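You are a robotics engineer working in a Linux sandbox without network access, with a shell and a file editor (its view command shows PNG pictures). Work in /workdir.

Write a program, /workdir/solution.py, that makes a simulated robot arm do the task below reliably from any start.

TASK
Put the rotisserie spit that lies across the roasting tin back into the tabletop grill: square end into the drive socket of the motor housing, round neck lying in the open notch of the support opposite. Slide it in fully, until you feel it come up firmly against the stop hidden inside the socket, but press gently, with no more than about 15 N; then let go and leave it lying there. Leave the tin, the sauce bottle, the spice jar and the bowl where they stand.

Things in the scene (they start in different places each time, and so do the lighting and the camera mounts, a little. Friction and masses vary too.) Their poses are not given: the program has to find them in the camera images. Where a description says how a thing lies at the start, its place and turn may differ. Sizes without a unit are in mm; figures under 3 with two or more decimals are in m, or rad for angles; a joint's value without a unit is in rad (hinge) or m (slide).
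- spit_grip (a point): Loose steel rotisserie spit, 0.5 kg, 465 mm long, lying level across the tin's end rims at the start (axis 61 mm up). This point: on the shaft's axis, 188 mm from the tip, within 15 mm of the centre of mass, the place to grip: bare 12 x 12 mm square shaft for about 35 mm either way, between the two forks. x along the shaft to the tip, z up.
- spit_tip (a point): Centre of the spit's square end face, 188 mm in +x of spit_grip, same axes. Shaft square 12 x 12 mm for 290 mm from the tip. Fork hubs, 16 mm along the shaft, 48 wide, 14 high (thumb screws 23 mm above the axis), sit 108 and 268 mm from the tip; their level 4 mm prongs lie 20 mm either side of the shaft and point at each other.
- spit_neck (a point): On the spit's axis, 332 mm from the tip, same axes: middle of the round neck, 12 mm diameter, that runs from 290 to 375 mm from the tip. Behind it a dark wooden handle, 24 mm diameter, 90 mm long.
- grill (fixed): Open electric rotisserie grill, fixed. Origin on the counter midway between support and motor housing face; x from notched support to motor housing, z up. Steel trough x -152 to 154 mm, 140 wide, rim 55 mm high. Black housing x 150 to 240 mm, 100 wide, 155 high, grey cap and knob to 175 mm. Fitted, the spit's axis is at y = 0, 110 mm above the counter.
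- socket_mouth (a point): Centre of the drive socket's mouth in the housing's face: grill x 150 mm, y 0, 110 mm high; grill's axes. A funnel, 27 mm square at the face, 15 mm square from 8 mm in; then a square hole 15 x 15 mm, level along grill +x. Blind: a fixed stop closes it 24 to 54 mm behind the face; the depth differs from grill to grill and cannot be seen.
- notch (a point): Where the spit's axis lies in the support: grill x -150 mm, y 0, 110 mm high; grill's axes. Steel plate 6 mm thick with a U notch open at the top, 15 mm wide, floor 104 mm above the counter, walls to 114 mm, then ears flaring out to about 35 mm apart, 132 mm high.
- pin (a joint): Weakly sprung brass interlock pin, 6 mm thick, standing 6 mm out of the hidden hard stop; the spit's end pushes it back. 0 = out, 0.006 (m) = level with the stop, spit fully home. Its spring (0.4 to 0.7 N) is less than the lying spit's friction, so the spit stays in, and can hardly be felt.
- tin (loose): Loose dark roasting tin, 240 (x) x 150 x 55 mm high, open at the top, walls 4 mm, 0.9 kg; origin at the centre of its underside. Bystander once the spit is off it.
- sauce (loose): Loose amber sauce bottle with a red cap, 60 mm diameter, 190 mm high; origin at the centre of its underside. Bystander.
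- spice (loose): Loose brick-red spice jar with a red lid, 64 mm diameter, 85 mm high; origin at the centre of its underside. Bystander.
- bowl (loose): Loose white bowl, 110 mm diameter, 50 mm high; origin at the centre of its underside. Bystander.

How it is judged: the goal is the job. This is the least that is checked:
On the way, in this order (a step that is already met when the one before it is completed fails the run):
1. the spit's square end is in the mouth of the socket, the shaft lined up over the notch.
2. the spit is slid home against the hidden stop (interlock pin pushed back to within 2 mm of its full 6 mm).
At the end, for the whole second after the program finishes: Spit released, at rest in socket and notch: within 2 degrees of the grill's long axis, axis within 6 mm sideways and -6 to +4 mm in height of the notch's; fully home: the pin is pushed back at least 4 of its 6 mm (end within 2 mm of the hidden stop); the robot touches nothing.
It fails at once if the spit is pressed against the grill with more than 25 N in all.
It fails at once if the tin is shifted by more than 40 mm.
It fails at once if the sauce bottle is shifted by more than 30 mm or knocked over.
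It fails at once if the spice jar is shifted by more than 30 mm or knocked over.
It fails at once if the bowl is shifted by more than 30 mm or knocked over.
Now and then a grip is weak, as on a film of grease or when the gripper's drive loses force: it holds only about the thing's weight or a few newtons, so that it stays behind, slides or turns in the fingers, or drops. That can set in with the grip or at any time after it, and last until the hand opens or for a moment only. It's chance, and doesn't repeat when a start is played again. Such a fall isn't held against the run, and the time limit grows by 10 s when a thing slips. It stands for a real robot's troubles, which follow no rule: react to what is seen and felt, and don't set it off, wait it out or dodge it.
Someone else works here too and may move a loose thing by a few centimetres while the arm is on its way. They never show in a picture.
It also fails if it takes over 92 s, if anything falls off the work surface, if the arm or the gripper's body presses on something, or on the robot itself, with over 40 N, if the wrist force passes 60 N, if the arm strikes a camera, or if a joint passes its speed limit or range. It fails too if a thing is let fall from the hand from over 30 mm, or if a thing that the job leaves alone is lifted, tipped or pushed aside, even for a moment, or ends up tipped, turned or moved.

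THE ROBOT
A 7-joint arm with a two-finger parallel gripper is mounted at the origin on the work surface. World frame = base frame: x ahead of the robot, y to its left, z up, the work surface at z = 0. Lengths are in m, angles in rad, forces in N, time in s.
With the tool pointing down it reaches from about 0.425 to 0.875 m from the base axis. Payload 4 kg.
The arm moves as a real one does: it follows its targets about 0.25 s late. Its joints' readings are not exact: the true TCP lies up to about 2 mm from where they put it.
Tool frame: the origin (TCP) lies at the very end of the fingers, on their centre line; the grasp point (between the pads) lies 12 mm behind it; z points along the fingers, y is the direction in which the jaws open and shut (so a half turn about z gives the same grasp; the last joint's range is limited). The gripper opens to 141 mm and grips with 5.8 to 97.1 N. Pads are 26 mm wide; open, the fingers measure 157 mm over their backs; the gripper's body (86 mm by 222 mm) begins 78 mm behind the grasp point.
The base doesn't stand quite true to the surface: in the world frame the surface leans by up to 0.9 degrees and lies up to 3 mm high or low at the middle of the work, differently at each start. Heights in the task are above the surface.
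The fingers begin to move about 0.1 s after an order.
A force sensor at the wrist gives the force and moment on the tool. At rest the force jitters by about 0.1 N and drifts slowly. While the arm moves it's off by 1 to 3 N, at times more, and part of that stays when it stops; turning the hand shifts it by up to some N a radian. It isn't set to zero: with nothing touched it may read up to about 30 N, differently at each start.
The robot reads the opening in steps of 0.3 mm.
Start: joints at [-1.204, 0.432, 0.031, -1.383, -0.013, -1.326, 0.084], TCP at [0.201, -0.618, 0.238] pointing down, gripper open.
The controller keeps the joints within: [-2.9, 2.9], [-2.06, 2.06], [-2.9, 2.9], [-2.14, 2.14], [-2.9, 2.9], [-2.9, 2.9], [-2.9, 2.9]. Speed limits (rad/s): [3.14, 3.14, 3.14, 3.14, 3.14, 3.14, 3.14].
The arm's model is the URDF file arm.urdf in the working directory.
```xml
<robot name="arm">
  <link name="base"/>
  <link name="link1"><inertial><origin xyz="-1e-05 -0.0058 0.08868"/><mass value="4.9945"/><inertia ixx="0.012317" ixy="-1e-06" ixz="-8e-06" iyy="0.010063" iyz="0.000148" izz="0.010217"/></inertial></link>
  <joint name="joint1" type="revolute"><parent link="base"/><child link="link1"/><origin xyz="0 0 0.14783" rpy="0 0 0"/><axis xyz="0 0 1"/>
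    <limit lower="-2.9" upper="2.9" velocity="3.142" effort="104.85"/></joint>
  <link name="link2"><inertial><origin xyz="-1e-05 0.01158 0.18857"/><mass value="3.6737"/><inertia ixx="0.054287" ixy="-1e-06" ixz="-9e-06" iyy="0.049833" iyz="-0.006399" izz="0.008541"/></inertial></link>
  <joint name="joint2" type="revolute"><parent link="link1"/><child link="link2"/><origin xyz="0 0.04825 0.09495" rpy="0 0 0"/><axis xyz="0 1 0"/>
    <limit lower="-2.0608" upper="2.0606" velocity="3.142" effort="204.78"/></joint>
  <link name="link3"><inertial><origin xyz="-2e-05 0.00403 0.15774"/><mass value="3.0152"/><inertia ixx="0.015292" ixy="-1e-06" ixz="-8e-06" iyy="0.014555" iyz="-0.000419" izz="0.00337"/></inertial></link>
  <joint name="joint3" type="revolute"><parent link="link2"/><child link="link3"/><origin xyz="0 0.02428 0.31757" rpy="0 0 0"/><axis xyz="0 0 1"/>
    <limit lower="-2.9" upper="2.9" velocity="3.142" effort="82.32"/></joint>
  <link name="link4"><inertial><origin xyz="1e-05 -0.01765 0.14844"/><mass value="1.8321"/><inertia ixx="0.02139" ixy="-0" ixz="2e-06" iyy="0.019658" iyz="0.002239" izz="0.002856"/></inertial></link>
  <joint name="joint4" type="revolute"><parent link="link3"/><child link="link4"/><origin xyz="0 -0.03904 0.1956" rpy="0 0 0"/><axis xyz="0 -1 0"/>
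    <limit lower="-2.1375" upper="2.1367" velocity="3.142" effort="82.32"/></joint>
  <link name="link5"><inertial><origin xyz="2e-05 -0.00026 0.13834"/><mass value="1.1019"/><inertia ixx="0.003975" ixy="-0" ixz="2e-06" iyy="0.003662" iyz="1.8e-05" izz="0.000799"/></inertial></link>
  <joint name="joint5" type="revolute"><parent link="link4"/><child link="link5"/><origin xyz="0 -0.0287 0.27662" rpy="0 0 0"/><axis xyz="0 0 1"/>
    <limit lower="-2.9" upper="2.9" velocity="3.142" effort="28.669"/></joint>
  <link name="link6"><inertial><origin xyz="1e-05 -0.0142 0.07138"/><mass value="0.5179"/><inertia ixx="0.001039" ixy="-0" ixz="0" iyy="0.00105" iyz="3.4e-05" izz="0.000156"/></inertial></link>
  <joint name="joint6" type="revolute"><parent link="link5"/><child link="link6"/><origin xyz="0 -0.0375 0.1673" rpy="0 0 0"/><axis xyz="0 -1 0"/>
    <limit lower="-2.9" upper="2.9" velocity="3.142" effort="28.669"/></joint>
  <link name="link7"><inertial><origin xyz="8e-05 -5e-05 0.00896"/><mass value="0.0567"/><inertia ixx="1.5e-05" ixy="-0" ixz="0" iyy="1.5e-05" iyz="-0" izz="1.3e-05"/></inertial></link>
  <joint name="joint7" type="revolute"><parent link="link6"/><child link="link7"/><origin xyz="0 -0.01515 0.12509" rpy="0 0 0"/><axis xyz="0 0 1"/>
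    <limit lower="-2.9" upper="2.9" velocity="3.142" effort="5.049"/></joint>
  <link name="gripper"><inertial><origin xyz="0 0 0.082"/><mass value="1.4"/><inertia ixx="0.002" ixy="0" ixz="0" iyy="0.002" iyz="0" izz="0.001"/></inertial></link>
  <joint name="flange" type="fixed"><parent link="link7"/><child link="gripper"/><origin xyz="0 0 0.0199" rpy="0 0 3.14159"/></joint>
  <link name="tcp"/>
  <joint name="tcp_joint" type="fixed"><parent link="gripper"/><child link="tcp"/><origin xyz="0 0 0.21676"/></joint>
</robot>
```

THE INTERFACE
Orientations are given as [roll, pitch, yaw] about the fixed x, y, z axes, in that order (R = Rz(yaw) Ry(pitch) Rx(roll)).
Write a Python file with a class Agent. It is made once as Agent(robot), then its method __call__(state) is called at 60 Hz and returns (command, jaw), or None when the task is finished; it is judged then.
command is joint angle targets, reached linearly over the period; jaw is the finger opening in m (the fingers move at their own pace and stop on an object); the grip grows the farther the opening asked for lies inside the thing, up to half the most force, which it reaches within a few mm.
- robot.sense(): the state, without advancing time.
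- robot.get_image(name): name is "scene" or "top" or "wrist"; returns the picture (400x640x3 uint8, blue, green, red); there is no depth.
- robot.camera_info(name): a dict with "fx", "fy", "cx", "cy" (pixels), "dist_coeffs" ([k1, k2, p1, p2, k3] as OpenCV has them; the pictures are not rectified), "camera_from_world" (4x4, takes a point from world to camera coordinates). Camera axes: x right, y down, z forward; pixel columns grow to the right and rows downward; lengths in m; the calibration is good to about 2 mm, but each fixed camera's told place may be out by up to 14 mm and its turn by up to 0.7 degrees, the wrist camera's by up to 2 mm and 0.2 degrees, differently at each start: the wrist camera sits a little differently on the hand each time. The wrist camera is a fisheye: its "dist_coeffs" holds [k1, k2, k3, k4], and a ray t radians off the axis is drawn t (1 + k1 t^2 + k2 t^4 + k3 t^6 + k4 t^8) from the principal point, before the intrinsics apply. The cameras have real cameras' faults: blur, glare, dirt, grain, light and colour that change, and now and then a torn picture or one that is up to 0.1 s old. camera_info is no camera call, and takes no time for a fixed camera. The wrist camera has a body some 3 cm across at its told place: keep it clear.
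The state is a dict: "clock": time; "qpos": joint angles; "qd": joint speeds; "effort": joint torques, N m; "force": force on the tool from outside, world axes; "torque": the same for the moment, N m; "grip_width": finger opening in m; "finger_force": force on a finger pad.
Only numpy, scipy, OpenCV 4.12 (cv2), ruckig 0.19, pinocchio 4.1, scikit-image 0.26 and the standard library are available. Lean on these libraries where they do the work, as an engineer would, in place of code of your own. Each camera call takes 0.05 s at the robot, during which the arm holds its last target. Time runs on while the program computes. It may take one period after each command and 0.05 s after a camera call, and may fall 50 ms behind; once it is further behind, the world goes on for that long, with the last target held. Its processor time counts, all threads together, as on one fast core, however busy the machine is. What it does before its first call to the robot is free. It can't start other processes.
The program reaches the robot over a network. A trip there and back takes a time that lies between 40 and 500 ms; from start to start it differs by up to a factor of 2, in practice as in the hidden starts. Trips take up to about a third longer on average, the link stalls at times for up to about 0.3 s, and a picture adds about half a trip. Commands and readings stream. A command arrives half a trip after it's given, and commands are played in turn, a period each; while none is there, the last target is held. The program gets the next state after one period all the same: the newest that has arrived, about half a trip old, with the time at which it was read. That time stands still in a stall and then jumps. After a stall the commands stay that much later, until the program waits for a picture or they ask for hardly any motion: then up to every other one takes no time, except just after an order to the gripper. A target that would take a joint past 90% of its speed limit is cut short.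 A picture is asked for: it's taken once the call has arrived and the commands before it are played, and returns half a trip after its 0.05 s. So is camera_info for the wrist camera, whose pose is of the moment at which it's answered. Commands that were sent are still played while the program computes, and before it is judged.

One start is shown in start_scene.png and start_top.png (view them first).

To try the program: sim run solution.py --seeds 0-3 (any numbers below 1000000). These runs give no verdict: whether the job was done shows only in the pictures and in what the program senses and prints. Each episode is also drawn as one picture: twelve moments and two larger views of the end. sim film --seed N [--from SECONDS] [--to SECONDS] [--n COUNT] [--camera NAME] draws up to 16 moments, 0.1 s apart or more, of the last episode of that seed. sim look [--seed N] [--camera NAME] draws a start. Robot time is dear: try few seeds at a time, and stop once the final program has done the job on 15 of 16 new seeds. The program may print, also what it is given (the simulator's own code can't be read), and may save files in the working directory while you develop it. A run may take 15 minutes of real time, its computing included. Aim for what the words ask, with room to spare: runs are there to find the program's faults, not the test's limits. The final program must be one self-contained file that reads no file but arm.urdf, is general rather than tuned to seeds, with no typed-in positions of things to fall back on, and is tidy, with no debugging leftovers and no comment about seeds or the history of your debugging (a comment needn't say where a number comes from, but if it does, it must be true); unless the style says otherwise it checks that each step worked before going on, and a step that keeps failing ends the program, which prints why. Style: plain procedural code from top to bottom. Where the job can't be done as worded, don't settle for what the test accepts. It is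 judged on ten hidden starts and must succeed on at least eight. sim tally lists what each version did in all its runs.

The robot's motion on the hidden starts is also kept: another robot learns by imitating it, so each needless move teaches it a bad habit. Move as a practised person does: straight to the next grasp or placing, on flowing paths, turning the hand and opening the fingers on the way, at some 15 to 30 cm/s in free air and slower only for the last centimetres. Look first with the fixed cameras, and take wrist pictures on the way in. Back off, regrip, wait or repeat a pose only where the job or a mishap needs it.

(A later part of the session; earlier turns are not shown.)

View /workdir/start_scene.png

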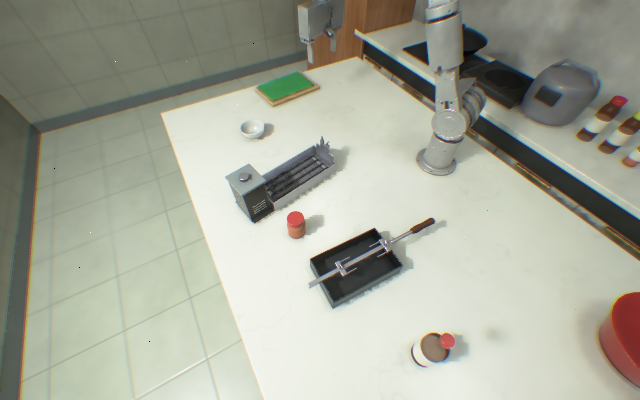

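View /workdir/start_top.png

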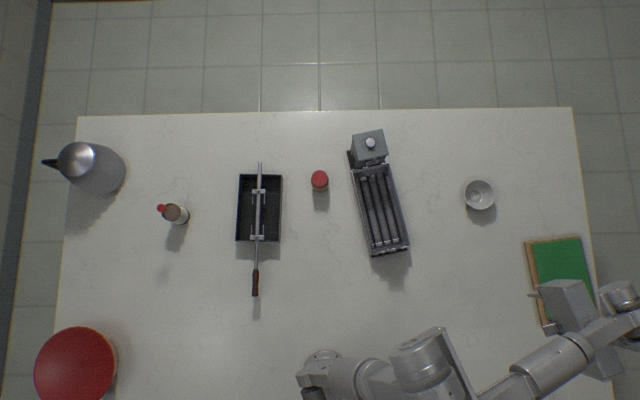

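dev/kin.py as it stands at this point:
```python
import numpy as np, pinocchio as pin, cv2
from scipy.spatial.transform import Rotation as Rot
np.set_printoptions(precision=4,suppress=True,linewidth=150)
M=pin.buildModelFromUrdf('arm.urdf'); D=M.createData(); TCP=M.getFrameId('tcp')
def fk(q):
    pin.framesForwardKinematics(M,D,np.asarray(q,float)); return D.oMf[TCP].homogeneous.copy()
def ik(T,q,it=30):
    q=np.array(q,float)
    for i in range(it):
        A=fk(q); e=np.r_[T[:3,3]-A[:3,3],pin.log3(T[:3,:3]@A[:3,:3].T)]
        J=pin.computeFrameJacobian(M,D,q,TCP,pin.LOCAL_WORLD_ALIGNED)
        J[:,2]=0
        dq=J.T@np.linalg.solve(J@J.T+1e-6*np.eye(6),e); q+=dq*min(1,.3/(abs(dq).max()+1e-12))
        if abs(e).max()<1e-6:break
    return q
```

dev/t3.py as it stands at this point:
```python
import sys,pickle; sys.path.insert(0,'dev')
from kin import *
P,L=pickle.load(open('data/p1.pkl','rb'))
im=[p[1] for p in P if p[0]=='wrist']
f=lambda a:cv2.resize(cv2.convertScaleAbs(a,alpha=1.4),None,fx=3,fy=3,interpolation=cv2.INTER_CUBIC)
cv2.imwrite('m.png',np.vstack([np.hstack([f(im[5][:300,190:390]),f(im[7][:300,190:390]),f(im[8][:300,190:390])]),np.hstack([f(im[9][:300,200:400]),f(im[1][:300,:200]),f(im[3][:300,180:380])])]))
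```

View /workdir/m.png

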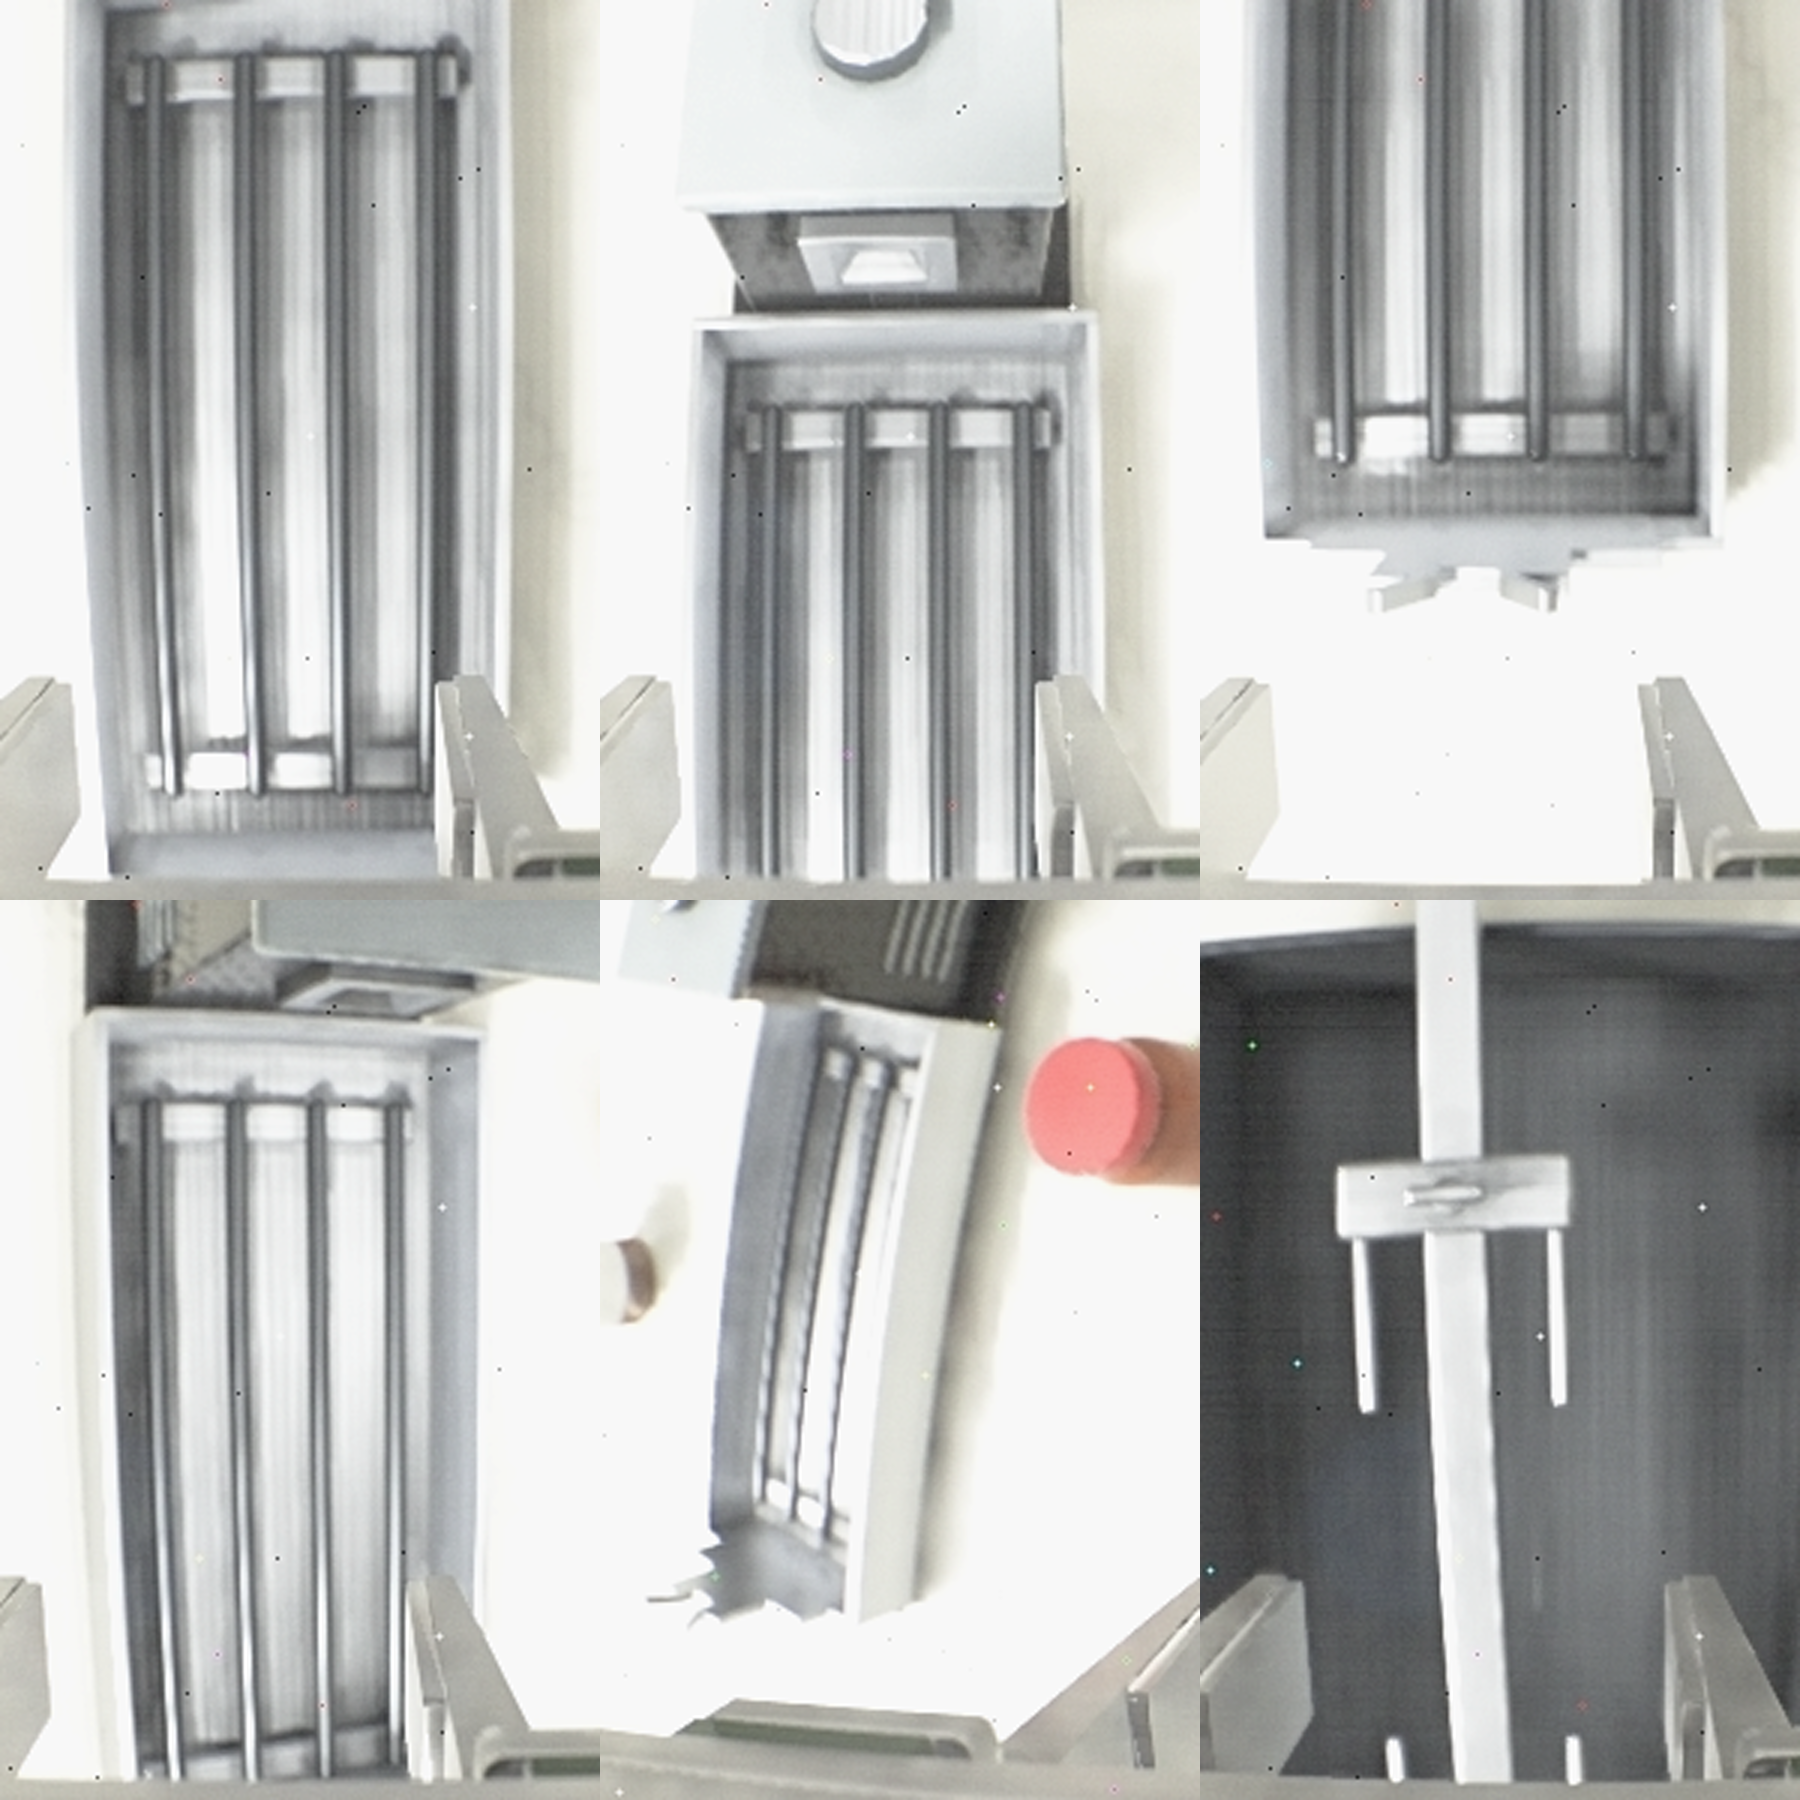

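```bash
cd /workdir; cat > dev/t4.py <<'E'
import sys,pickle; sys.path.insert(0,'dev')
from kin import *
P,L=pickle.load(open('data/p1.pkl','rb'))
W=[p for p in P if p[0]=='wrist']
def ray(k,u,v):
    i=W[k][2];K=np.array([[i['fx'],0,i['cx']],[0,i['fy'],i['cy']],[0,0,1]])
    n=cv2.fisheye.undistortPoints(np.array([[[u,v]]],float),K,i['dist_coeffs'])[0,0];C=np.linalg.inv(i['camera_from_world'])
    d=C[:3,:3]@np.r_[n,1];return C[:3,3],d/np.linalg.norm(d)
off={5:(0,0,190),7:(600,0,190),8:(1200,0,190),9:(0,900,200),1:(600,900,0)}
def tri(*obs):
    A=0;b=0
    for k,x,y in obs:
        if k in off: o=off[k];x,y=(x-o[0]-1)/3+o[2],(y-o[1]-1)/3
        c,d=ray(k,x,y);N=np.eye(3)-np.outer(d,d);A=A+N;b=b+N@c
    return np.linalg.solve(A,b)
pts=dict(rimFL=tri((7,694,318),(9,88,1010),(1,763,1000)),rimFR=tri((7,1099,311),(9,486,1030),(1,937,1018)),
rimBR=tri((8,1722,540),(1,858,1620)),rimBL=tri((8,1265,537),(1,710,1525),(5,108,875)),
r1=tri((5,155,57),(7,771,405),(9,150,1100),(1,847,1052)),r2=tri((5,246,55),(7,856,404),(9,234,1100),(1,887,1066)),r3=tri((5,338,54),(7,939,404),(9,318,1100)),r4=tri((5,427,55),(7,1024,404),(9,398,1101)),
b1=tri((5,173,796),(8,1344,462)),b2=tri((5,258,796),(8,1441,460)),b3=tri((5,344,795),(8,1538,459)),
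capFL=tri((7,678,195),(9,255,938),(10,1486-1280,976-800)),capFR=tri((7,1065,190),(10,1627-1280,977-800),(1,733,985)),
bossTL=tri((7,800,237),(9,322,978)),bossBL=tri((7,808,291),(9,276,1003)),bossTR=tri((7,955,236),(9,474,990)))
o=(pts['rimFL']+pts['rimFR'])/2;b=(pts['rimBL']+pts['rimBR'])/2
d=o-b;yaw=np.arctan2(d[1],d[0]);R=Rot.from_euler('z',yaw).as_matrix();org=o-R@[.154,0,.055];print(org,yaw)
for k,p in pts.items():print(k,(R.T@(p-org)*1e3).round(1))
# orthophotos
out=[]
for k,z in [(5,.02),(7,.055),(7,.16),(10,.16),(8,.055),(9,.055)]:
    X,Y=np.meshgrid(np.arange(.27,-.18,-.0005),np.arange(.085,-.085,-.0005),indexing='ij')
    p=np.c_[X.ravel(),Y.ravel(),np.full(X.size,z)]@R.T+org;i=W[k][2];C=i['camera_from_world'];p=p@C[:3,:3].T+C[:3,3]
    K=np.array([[i['fx'],0,i['cx']],[0,i['fy'],i['cy']],[0,0,1]])
    uv=cv2.fisheye.distortPoints((p[:,:2]/p[:,2:])[None],K,i['dist_coeffs'])[0].reshape(*X.shape,2).astype('f')
    a=cv2.convertScaleAbs(cv2.remap(W[k][1],uv,None,cv2.INTER_CUBIC),alpha=1.3)
    for x in range(-150,270,50):cv2.line(a,(0,540-2*x),(15,540-2*x),(0,0,255));cv2.putText(a,str(x),(0,538-2*x),0,.4,(0,0,255))
    out.append(a)
cv2.imwrite('m.png',np.hstack(out))
E
python dev/t4.py
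```

View /workdir/m.png

```text
[0.5764 0.2002 0.0057] -0.18474139199294345
rimFL [153.2  69.4  56.2]
rimFR [154.8 -69.4  53.8]
rimBR [-146.8  -66.8   52.2]
rimBL [-143.8   66.8   55.1]
r1 [130.9  44.5  13.5]
r2 [130.1  13.   10.7]
r3 [128.9 -16.2  24.2]
r4 [128.2 -46.   26.1]
b1 [-126.2   47.1   26.9]
b2 [-126.5   16.7   26.2]
b3 [-127.   -13.5   24.5]
capFL [156.5  49.7 156.5]
capFR [156.1 -52.3 160.2]
bossTL [154.4  20.3 124.7]
bossBL [151.4  22.2  90.2]
bossTR [152.9 -24.4 127.3]
```

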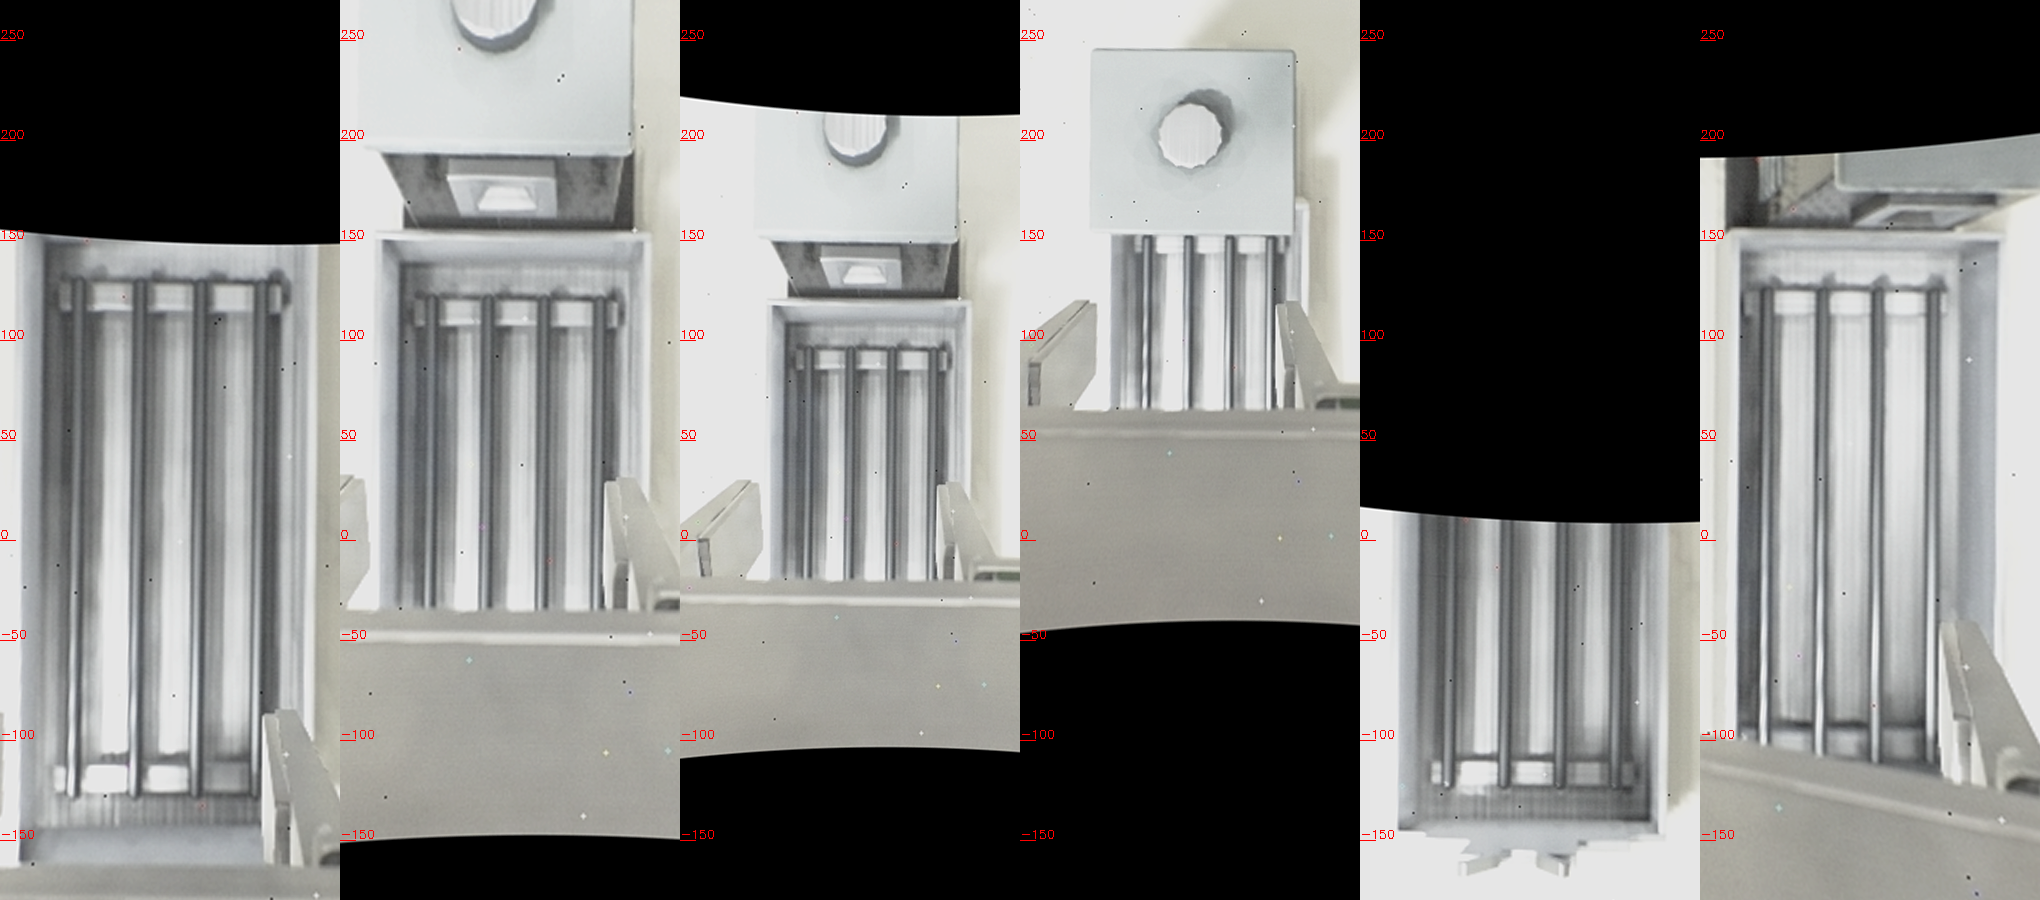

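```bash
cd /workdir; cat > dev/vision.py <<'E'
# ---------------------------------------------------------------- poses

def pose(xyz=(0, 0, 0), rpy=(0, 0, 0)):
    T = np.eye(4)
    T[:3, :3] = pin.rpy.rpyToMatrix(*map(float, rpy))
    T[:3, 3] = xyz
    return T


def six(T):
    """[x, y, z, roll, pitch, yaw] of a pose."""
    return np.r_[T[:3, 3], pin.rpy.matrixToRpy(T[:3, :3].copy())]


def apply(T, points):
    return np.asarray(points) @ T[:3, :3].T + T[:3, 3]


# ---------------------------------------------------------------- edge models (sizes in mm)

def edge(a, b, outside=0, half=(0, 0, 0), radius=0):
    """Short pieces of the outline on the right of a bar that runs from a to b.

    The bar's section is a box of half sizes `half`, or round. `outside` is 1 where the
    picture is brighter to the right, -1 where it is darker and 0 where it may be either.
    """
    a, b = np.array(a, float), np.array(b, float)
    length = np.linalg.norm(b - a)
    n = max(1, round(length / 16))
    return [np.r_[(a + (b - a) * (i + 0.5) / n) * MM, (b - a) / length, np.array(half) * MM,
                  radius * MM, length / n * MM, outside] for i in range(n)]


def bar(a, b, outside=0, half=(0, 0, 0), radius=0):
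    return edge(a, b, outside, half, radius) + edge(b, a, outside, half, radius)


def block(x, y, z):
    return np.array([x, y, z], float).T * MM


def grill_model(p):
    edges = []
    for y in (-p['ry2'], -p['ry1'], p['ry1'], p['ry2']):                      # heating rods
        edges += bar((-110, y, p['rz']), (110, y, p['rz']), 1, radius=p['rr'])
    for x in (-p['bx'], p['bx']):                            # cross bars, between the rods
        for y in (-30, 0, 30):
            edges += bar((x, y - 9, p['bz']), (x, y + 9, p['bz']), -1, half=(p['bh'], 0, 5))
    edges += bar((-145, 0, p['tz']), (150, 0, p['tz']), 1, half=(0, p['ty'], p['tz']))  # trough
    edges += edge((p['tx'], -50, 55), (p['tx'], 50, 55), -1)
    edges += bar((158, 0, p['cz']), (236, 0, p['cz']), 0, half=(0, p['cy'], 3))    # cap
    edges += edge((p['cx1'], -48, p['cz']), (p['cx1'], 48, p['cz']), 0, half=(0, 0, 3))
    edges += edge((p['cx0'], 48, p['cz']), (p['cx0'], -48, p['cz']), 0, half=(0, 0, 3))
    edges += bar((p['sx'], -18, p['sz']), (p['sx'], 18, p['sz']), -1, half=(2, 0, p['sh']))   # socket boss
    edges += bar((p['sx'], 0, 92), (p['sx'], 0, 128), -1, half=(2, p['sy'], 0))
    blocks = [block((-152, 154), (66, 70), (0, 55)), block((-152, 154), (-70, -66), (0, 55)),
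              block((-153, -147), (-66, 66), (0, 75)), block((-153, -147), (-25, 25), (0, 115)),
              block((150, 154), (-70, 70), (0, 55)),
              block((156, 240), (-50, 50), (0, 155)), block((153, 242), (-52, 52), (155, 160))]
    return np.array(edges), np.array(blocks)


def spit_model(p):
    edges = []
    for x0, x1 in ((-70, 70), (90, 186)):                      # square shaft
        edges += bar((x0, 0, 0), (x1, 0, 0), 0, half=(0, 6, 6))
    edges += edge((188, -6, 0), (188, 6, 0), 0, half=(0, 0, 6))
    for s in (-1, 1):                                          # forks
        edges += bar((80 * s - 7, 0, 0), (80 * s + 7, 0, 0), 0, half=(0, 24, 7))
        for y in (-1, 1):
            edges += bar((80 * s, 8 * y, 0), (80 * s, 23 * y, 0), 0, half=(8, 0, 7))
            edges += bar((38 * s, 20 * y, 0), (70 * s, 20 * y, 0), 0, radius=2)
    edges += bar((-185, 0, 0), (-104, 0, 0), 0, radius=6)      # neck
    edges += 2 * bar((-275, 0, 0), (-189, 0, 0), 1, radius=11.5)   # handle
    edges += 2 * edge((-277, 8, 0), (-277, -8, 0), 1, half=(0, 0, 6))
    blocks = [block((-187, 188), (-6, 6), (-6, 6)), block((72, 88), (-24, 24), (-7, 7)),
              block((-88, -72), (-24, 24), (-7, 7))]
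    return np.array(edges), np.array(blocks)

PAR=dict(ry1=15,ry2=45,rz=24,rr=3.5,bx=120,bz=15,bh=7,tz=27.5,ty=70,tx=154,cz=158,cy=52,cx0=152,cx1=242,sx=152,sz=110,sh=22,sy=22)

# ---------------------------------------------------------------- pictures

def rectifier(info, fisheye):
    """Camera matrix of the rectified picture and the maps that make it."""
    K = np.array([[info["fx"], 0, info["cx"]], [0, info["fy"], info["cy"]], [0, 0, 1]])
    dist = np.asarray(info["dist_coeffs"], float)
    if not fisheye:
        return K, cv2.initUndistortRectifyMap(K, dist, None, K, (640, 400), cv2.CV_32FC1)
    wide = K + [[0, 0, 80], [0, 0, 50], [0, 0, 0]]
    return wide, cv2.fisheye.initUndistortRectifyMap(K, dist, np.eye(3), wide, (800, 420), cv2.CV_32FC1)


def make_view(image, lens, camera, hand=None, jaw=0.0):
    """A rectified picture in log brightness. `hand` is the tool's pose, for wrist pictures."""
    K, (map_u, map_v) = lens
    grey = cv2.cvtColor(image, cv2.COLOR_BGR2GRAY).astype(np.float32)
    median = cv2.medianBlur(grey, 3)
    grey = np.where(abs(grey - median) > 40, median, grey)
    grey = np.log(grey + 0.5 * np.percentile(grey[::4, ::4], 70))
    valid = (map_u > 3) & (map_u < 636) & (map_v > 3) & (map_v < 396)
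    blocks = []
    if hand is not None:
        w = jaw / MM / 2
        blocks = [(hand, np.array([block((-16, 16), (w - 1, w + 18), (-90, 2)),
                                   block((-16, 16), (-w - 18, 1 - w), (-90, 2)),
                                   block((-90, 25), (-200, 200), (-120, -90))]))]
    return SimpleNamespace(grey=cv2.remap(grey, map_u, map_v, cv2.INTER_LINEAR, borderMode=cv2.BORDER_REPLICATE),
                           valid=valid, K=K, camera=camera, blocks=blocks, maps={})


def hidden(points, eye, blocks):
    """Which points lie behind one of the blocks, seen from the eye."""
    ray = (points - eye)[:, None, None, :] + 1e-9
    t = (blocks + np.array([[0.7 * MM], [-0.7 * MM]]) - eye) / ray
    enter, leave = t.min(2).max(2), t.max(2).min(2)
    return ((enter < leave) & (enter < 1) & (leave > 0)).any(1)


def outline(model, T, view):
    """The pieces of a thing's outline that show in a view, in the thing's own frame."""
    edges, blocks = model
    to_camera = inv(view.camera) @ T
    eye = inv(to_camera)[:3, 3]
    along = edges[:, 3:6]
    normal = np.cross(edges[:, :3] - eye, along)
    normal /= np.linalg.norm(normal, axis=1, keepdims=True)
    point = edges[:, :3] + np.sign(normal) * edges[:, 6:9] + normal * edges[:, 9:10]
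    seen = ~hidden(point, eye, blocks)
    for frame, others in view.blocks:
        local = inv(frame) @ T
        seen &= ~hidden(apply(local, point), apply(local, eye), others)
    u, v = np.rint(project(view, apply(to_camera, point))).astype(int).T
    h, w = view.valid.shape
    seen &= view.valid[v.clip(0, h - 1), u.clip(0, w - 1)] & (u >= 0) & (u < w) & (v >= 0) & (v < h)
    return point[seen], along[seen], edges[seen, 10], edges[seen, 11]


def project(view, points):
    return points[..., :2] / np.maximum(points[..., 2:], 0.02) * view.K.diagonal()[:2] + view.K[:2, 2]


def edge_maps(view, reach):
    """Edge strength in 16 signed, then 16 unsigned directions, spread over `reach` pixels."""
    if reach not in view.maps:
        grey = cv2.GaussianBlur(view.grey, None, 0.7)
        gx, gy = cv2.Sobel(grey, -1, 1, 0) / 8, cv2.Sobel(grey, -1, 0, 1) / 8
        size, angle = cv2.cartToPolar(gx, gy)
        strength = (255 * size ** 2 / (size ** 2 + 0.04 ** 2) * view.valid).astype(np.uint8)
        sector = np.rint(angle * (32 / np.pi)).astype(np.uint8) % 64
        disc = cv2.getStructuringElement(cv2.MORPH_ELLIPSE, (2 * reach - 1,) * 2)
        signed = []
        for k in range(16):
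            off = (np.arange(256) - 4 * k + 32) % 64 - 32
            share = (255 * np.clip(1.6 - abs(off) / 4, 0, 1)).astype(np.uint8)
            layer = cv2.multiply(strength, cv2.LUT(sector, share), scale=1 / 255)
            signed.append(cv2.blur(cv2.dilate(layer, disc), (reach + 1 | 1,) * 2))
        view.maps[reach] = np.array(signed + 2 * [cv2.max(signed[k], signed[k + 8]) for k in range(8)])
    return view.maps[reach]


def scores(shape, poses, view, reach):
    """For each [x, y, z, roll, pitch, yaw], how well the outline lies on edges (0 to 1)."""
    point, along, _, outside = shape
    maps = edge_maps(view, reach)
    P = view.K @ inv(view.camera)[:3]
    R = (P[:, :3] @ Rotation.from_euler("xyz", poses[:, 3:]).as_matrix()).astype(np.float32)
    p = R @ point.T.astype(np.float32) + (poses[:, :3] @ P[:, :3].T + P[:, 3])[:, :, None].astype(np.float32)
    d = R @ along.T.astype(np.float32)
    u, v = p[:, 0] / p[:, 2], p[:, 1] / p[:, 2]
    k = np.rint(np.arctan2(d[:, 0] - u * d[:, 2], v * d[:, 2] - d[:, 1]) * np.float32(8 / np.pi)).astype(np.int32)
    k = ((k + 8 * (outside < 0).astype(np.int32)) & 15) + 16 * (outside == 0).astype(np.int32)
    _, h, w = maps.shape
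    index = (k * h + (v + 0.5).astype(np.int32).clip(0, h - 1)) * w + (u + 0.5).astype(np.int32).clip(0, w - 1)
    return maps.take(index).mean(1) / 255


def search(model, views, centre, span, count, reaches):
    """The pose within `span` of `centre` whose outline best meets the edges in the views."""
    centre, span = np.array(centre, float), np.array(span, float)
    shapes = [outline(model, pose(centre[:3], centre[3:]), view) for view in views]
    rng = np.random.default_rng(0)
    poses = centre + span * (2 * qmc.Sobol(6, seed=0).random(count) - 1)
    for i, reach in enumerate(reaches):
        thin = 2 if i == 0 else 1
        score = sum(scores([a[::thin] for a in shape], poses, view, reach)
                    for shape, view in zip(shapes, views) if len(shape[0])) / len(views)
        order = np.argsort(-score)
        if i == len(reaches) - 1:
            return pose(poses[order[0], :3], poses[order[0], 3:]), score[order[0]]
        best = poses[order[:max(6, 96 >> i)]]
        pixel = np.linalg.norm(views[0].camera[:3, 3] - centre[:3]) / views[0].K[0, 0]
        step = np.minimum(span / 4, 0.8 * reach * pixel * np.array([1, 1, 1.5, 20, 8, 6]))
        poses = np.vstack([best, np.repeat(best, 1200 // len(best), 0)])
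        poses[len(best):] += rng.normal(size=poses[len(best):].shape) * step
        poses = poses.clip(centre - span, centre + span)


def measure(model, T, view, reach):
    """Each outline piece's distance in pixels to its edge, with its Jacobian and a weight."""
    point, along, length, outside = outline(model, T, view)
    if not len(point):
        return np.zeros(0), np.zeros((0, 6)), np.zeros(0)
    to_camera = inv(view.camera) @ T
    p, d = apply(to_camera, point), along @ to_camera[:3, :3].T
    normal = np.cross(p, d)
    normal /= np.linalg.norm(normal[:, :2], axis=1, keepdims=True)
    line = project(view, p[:, None] + d[:, None] * length[:, None, None] * np.linspace(-0.4, 0.4, 7)[:, None])
    steps = np.arange(-reach - 1.5, reach + 1.6, 0.5)
    grid = line[:, :, None] + normal[:, None, None, :2] * steps[:, None]
    profile = cv2.remap(view.grey, grid.reshape(len(p), -1, 2).astype(np.float32), None, cv2.INTER_LINEAR,
                        borderMode=cv2.BORDER_REPLICATE).reshape(len(p), 7, -1).mean(1)
    slope, steps = (profile[:, 4:] - profile[:, :-4]) / 2, steps[2:-2]
    slope = np.where(outside[:, None] == 0, abs(slope), slope * outside[:, None])
    left, mid, right = slope[:, :-2], slope[:, 1:-1], slope[:, 2:]
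    merit = np.where((mid >= left) & (mid > right), mid * np.exp(-0.5 * (steps[1:-1] / reach) ** 2), 0)
    rows, k = np.arange(len(p)), merit.argmax(1)
    left, mid, right = left[rows, k], mid[rows, k], right[rows, k]
    offset = steps[k + 1] + 0.25 * ((right - left) / np.maximum(2 * mid - left - right, 1e-6)).clip(-1, 1)
    weight = (merit[rows, k] > 0) * mid ** 2 / (mid ** 2 + 0.025 ** 2)
    pull = normal @ to_camera[:3, :3] * (view.K[0, 0] / p[:, 2:])
    return offset, np.hstack([pull, np.cross(point, pull)]), weight


def fit(model, views, T, sigma, prior=None, reaches=(4, 3, 3, 2, 2, 2)):
    """Refine a pose on the views' edges. Returns it and the share of the outline found per view."""
    prior = T if prior is None else prior
    stiffness = 1 / np.square(sigma)
    for reach in reaches:
        parts = [measure(model, T, view, reach) for view in views]
        offset, J, weight = (np.concatenate(x) for x in zip(*parts))
        drift, step = six(inv(prior) @ T), np.zeros(6)
        for _ in range(4):
            w = weight / (1 + ((offset - J @ step) / (0.3 * reach)) ** 2)
            step = np.linalg.solve(J.T * w @ J + np.diag(stiffness), J.T @ (w * offset) - stiffness * drift)
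        T = T @ pose(step[:3], step[3:])
    return T, [float(np.sum(w * (abs(o) < 1.2)) / max(len(w), 12)) for o, _, w in parts]
E
cat > dev/v.py <<'E'
import sys,pickle,time; sys.path.insert(0,'dev')
from kin import *
from numpy.linalg import inv
from types import SimpleNamespace
from scipy.spatial.transform import Rotation
from scipy.stats import qmc
MM=1e-3
exec(open('dev/vision.py').read())
def draw(view,items,z=2,crop=True):
    g=np.exp(view.grey);g=((g-g.min())/(np.percentile(g,99)-g.min())*255).clip(0,255).astype('u1')
    a=cv2.cvtColor(cv2.resize(g,None,fx=z,fy=z,interpolation=cv2.INTER_CUBIC),cv2.COLOR_GRAY2BGR);pts=[]
    for m,T in items:
        p,d,l,o=outline(m,T,view);C=inv(view.camera)@T
        A=project(view,apply(C,p-d*l[:,None]*.3));B=project(view,apply(C,p+d*l[:,None]*.3));pts+=list(A)
        for s,e,oo in zip(A,B,o):cv2.line(a,tuple((((s+.5)*z-.5)*16).astype(int)),tuple((((e+.5)*z-.5)*16).astype(int)),{0:(0,255,0),1:(0,0,255),-1:(255,128,0)}[oo],1,cv2.LINE_AA,4)
    if crop and pts:
        lo=(np.min(pts,0)*z-40).astype(int).clip(0);hi=(np.max(pts,0)*z+40).astype(int);a=a[lo[1]:hi[1],lo[0]:hi[0]]
    return a
def tile(ims,W=2000):
    rows=[[]];w=0
    for a in ims:
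        if w+a.shape[1]>W:rows.append([]);w=0
        rows[-1].append(a);w+=a.shape[1]
    out=[]
    for r in rows:
        h=max(a.shape[0] for a in r);b=np.hstack([np.pad(a,((0,h-a.shape[0]),(0,0),(0,0))) for a in r]);out.append(np.pad(b,((0,0),(0,W-b.shape[1]),(0,0))))
    cv2.imwrite('m.png',np.vstack(out))
E
cat > dev/t5.py <<'E'
import sys; sys.path.insert(0,'dev')
from v import *
P,L=pickle.load(open('data/p1.pkl','rb'))
V=[make_view(im,rectifier(i,c=='wrist'),inv(i['camera_from_world']),fk(q) if c=='wrist' else None,.06) for c,im,i,q in P]
W=V[2:];vs=[W[k] for k in (1,5,6,7,8,9,10)]
T=pose([0.5764,0.2002,0.0057],[0,0,-.1847]);p=dict(PAR)
sig=[.02,.02,.02,.02,.02,.1]
fixed=['tz','sz','sx']
for it in range(10):
    T,q=fit(grill_model(p),vs,T,sig,reaches=(3,2,2) if it<4 else (2,2))
    R=3 if it<4 else 2
    m=grill_model(p);Js=[];os_=[];ws=[];names=[k for k in p if k not in fixed]
    for v in vs:
        o,J,w=measure(m,T,v,R);pt=outline(m,T,v)[0];cols=[]
        for k in names:
            pp=dict(p);pp[k]+=1e-5;pt2=outline(grill_model(pp),T,v)[0];cols.append(((pt2-pt)/1e-5*J[:,:3]).sum(1))
        Js.append(np.c_[J,np.array(cols).T]);os_.append(o);ws.append(w)
    J=np.vstack(Js);o=np.concatenate(os_);w=np.concatenate(ws)/(1+(o/.7)**2)
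    s=np.linalg.solve(J.T*w@J+np.diag([1e2]*6+[.3]*len(names)),J.T@(w*o))
    T=T@pose(s[:3],s[3:6])
    for k,x in zip(names,s[6:]):p[k]+=x
print(six(T),q,{k:round(float(x),1) for k,x in p.items()})
for v in vs: print(six(inv(T)@fit(grill_model(p),[v],T,sig)[0])*1e3)
tile([draw(v,[(grill_model(p),T)],3) for v in vs[:1]+vs[1:2]+vs[3:]])
E
python dev/t5.py
```

View /workdir/m.png

```text
[ 0.5778  0.2011  0.0037  0.0182 -0.0003 -0.1939] [0.40945749471001736, 0.7059547158333948, 0.7103987897848252, 0.7281628834835149, 0.685249441379892, 0.7341099290357058, 0.21745802326272673] {'ry1': 15.0, 'ry2': 45.1, 'rz': 27.9, 'rr': 4.0, 'bx': 120.2, 'bz': 22.1, 'bh': 5.6, 'tz': 27.5, 'ty': 69.0, 'tx': 154.4, 'cz': 156.9, 'cy': 50.1, 'cx0': 151.2, 'cx1': 243.6, 'sx': 152.0, 'sz': 110.0, 'sh': 22.3, 'sy': 22.1}
[  1.1616  -4.3725   4.3774 -15.4471   4.6923   1.8771]
[ 0.1544  0.4544 -0.6151  3.6446  1.1216 -3.2863]
[ 0.1156 -0.2137 -0.2092  3.0607  1.3488 -2.6934]
[ 0.106  -0.1977 -0.5927 -5.5002  2.3609 -0.4267]
[-0.2471 -0.2398 -0.9741  1.2828 -0.4358 -2.8456]
[ 0.2405  0.0684 -0.3682  1.1161 -4.6997  2.7676]
[  0.0246  -3.2034  -0.0555 -10.1321   0.1132   3.8971]
```

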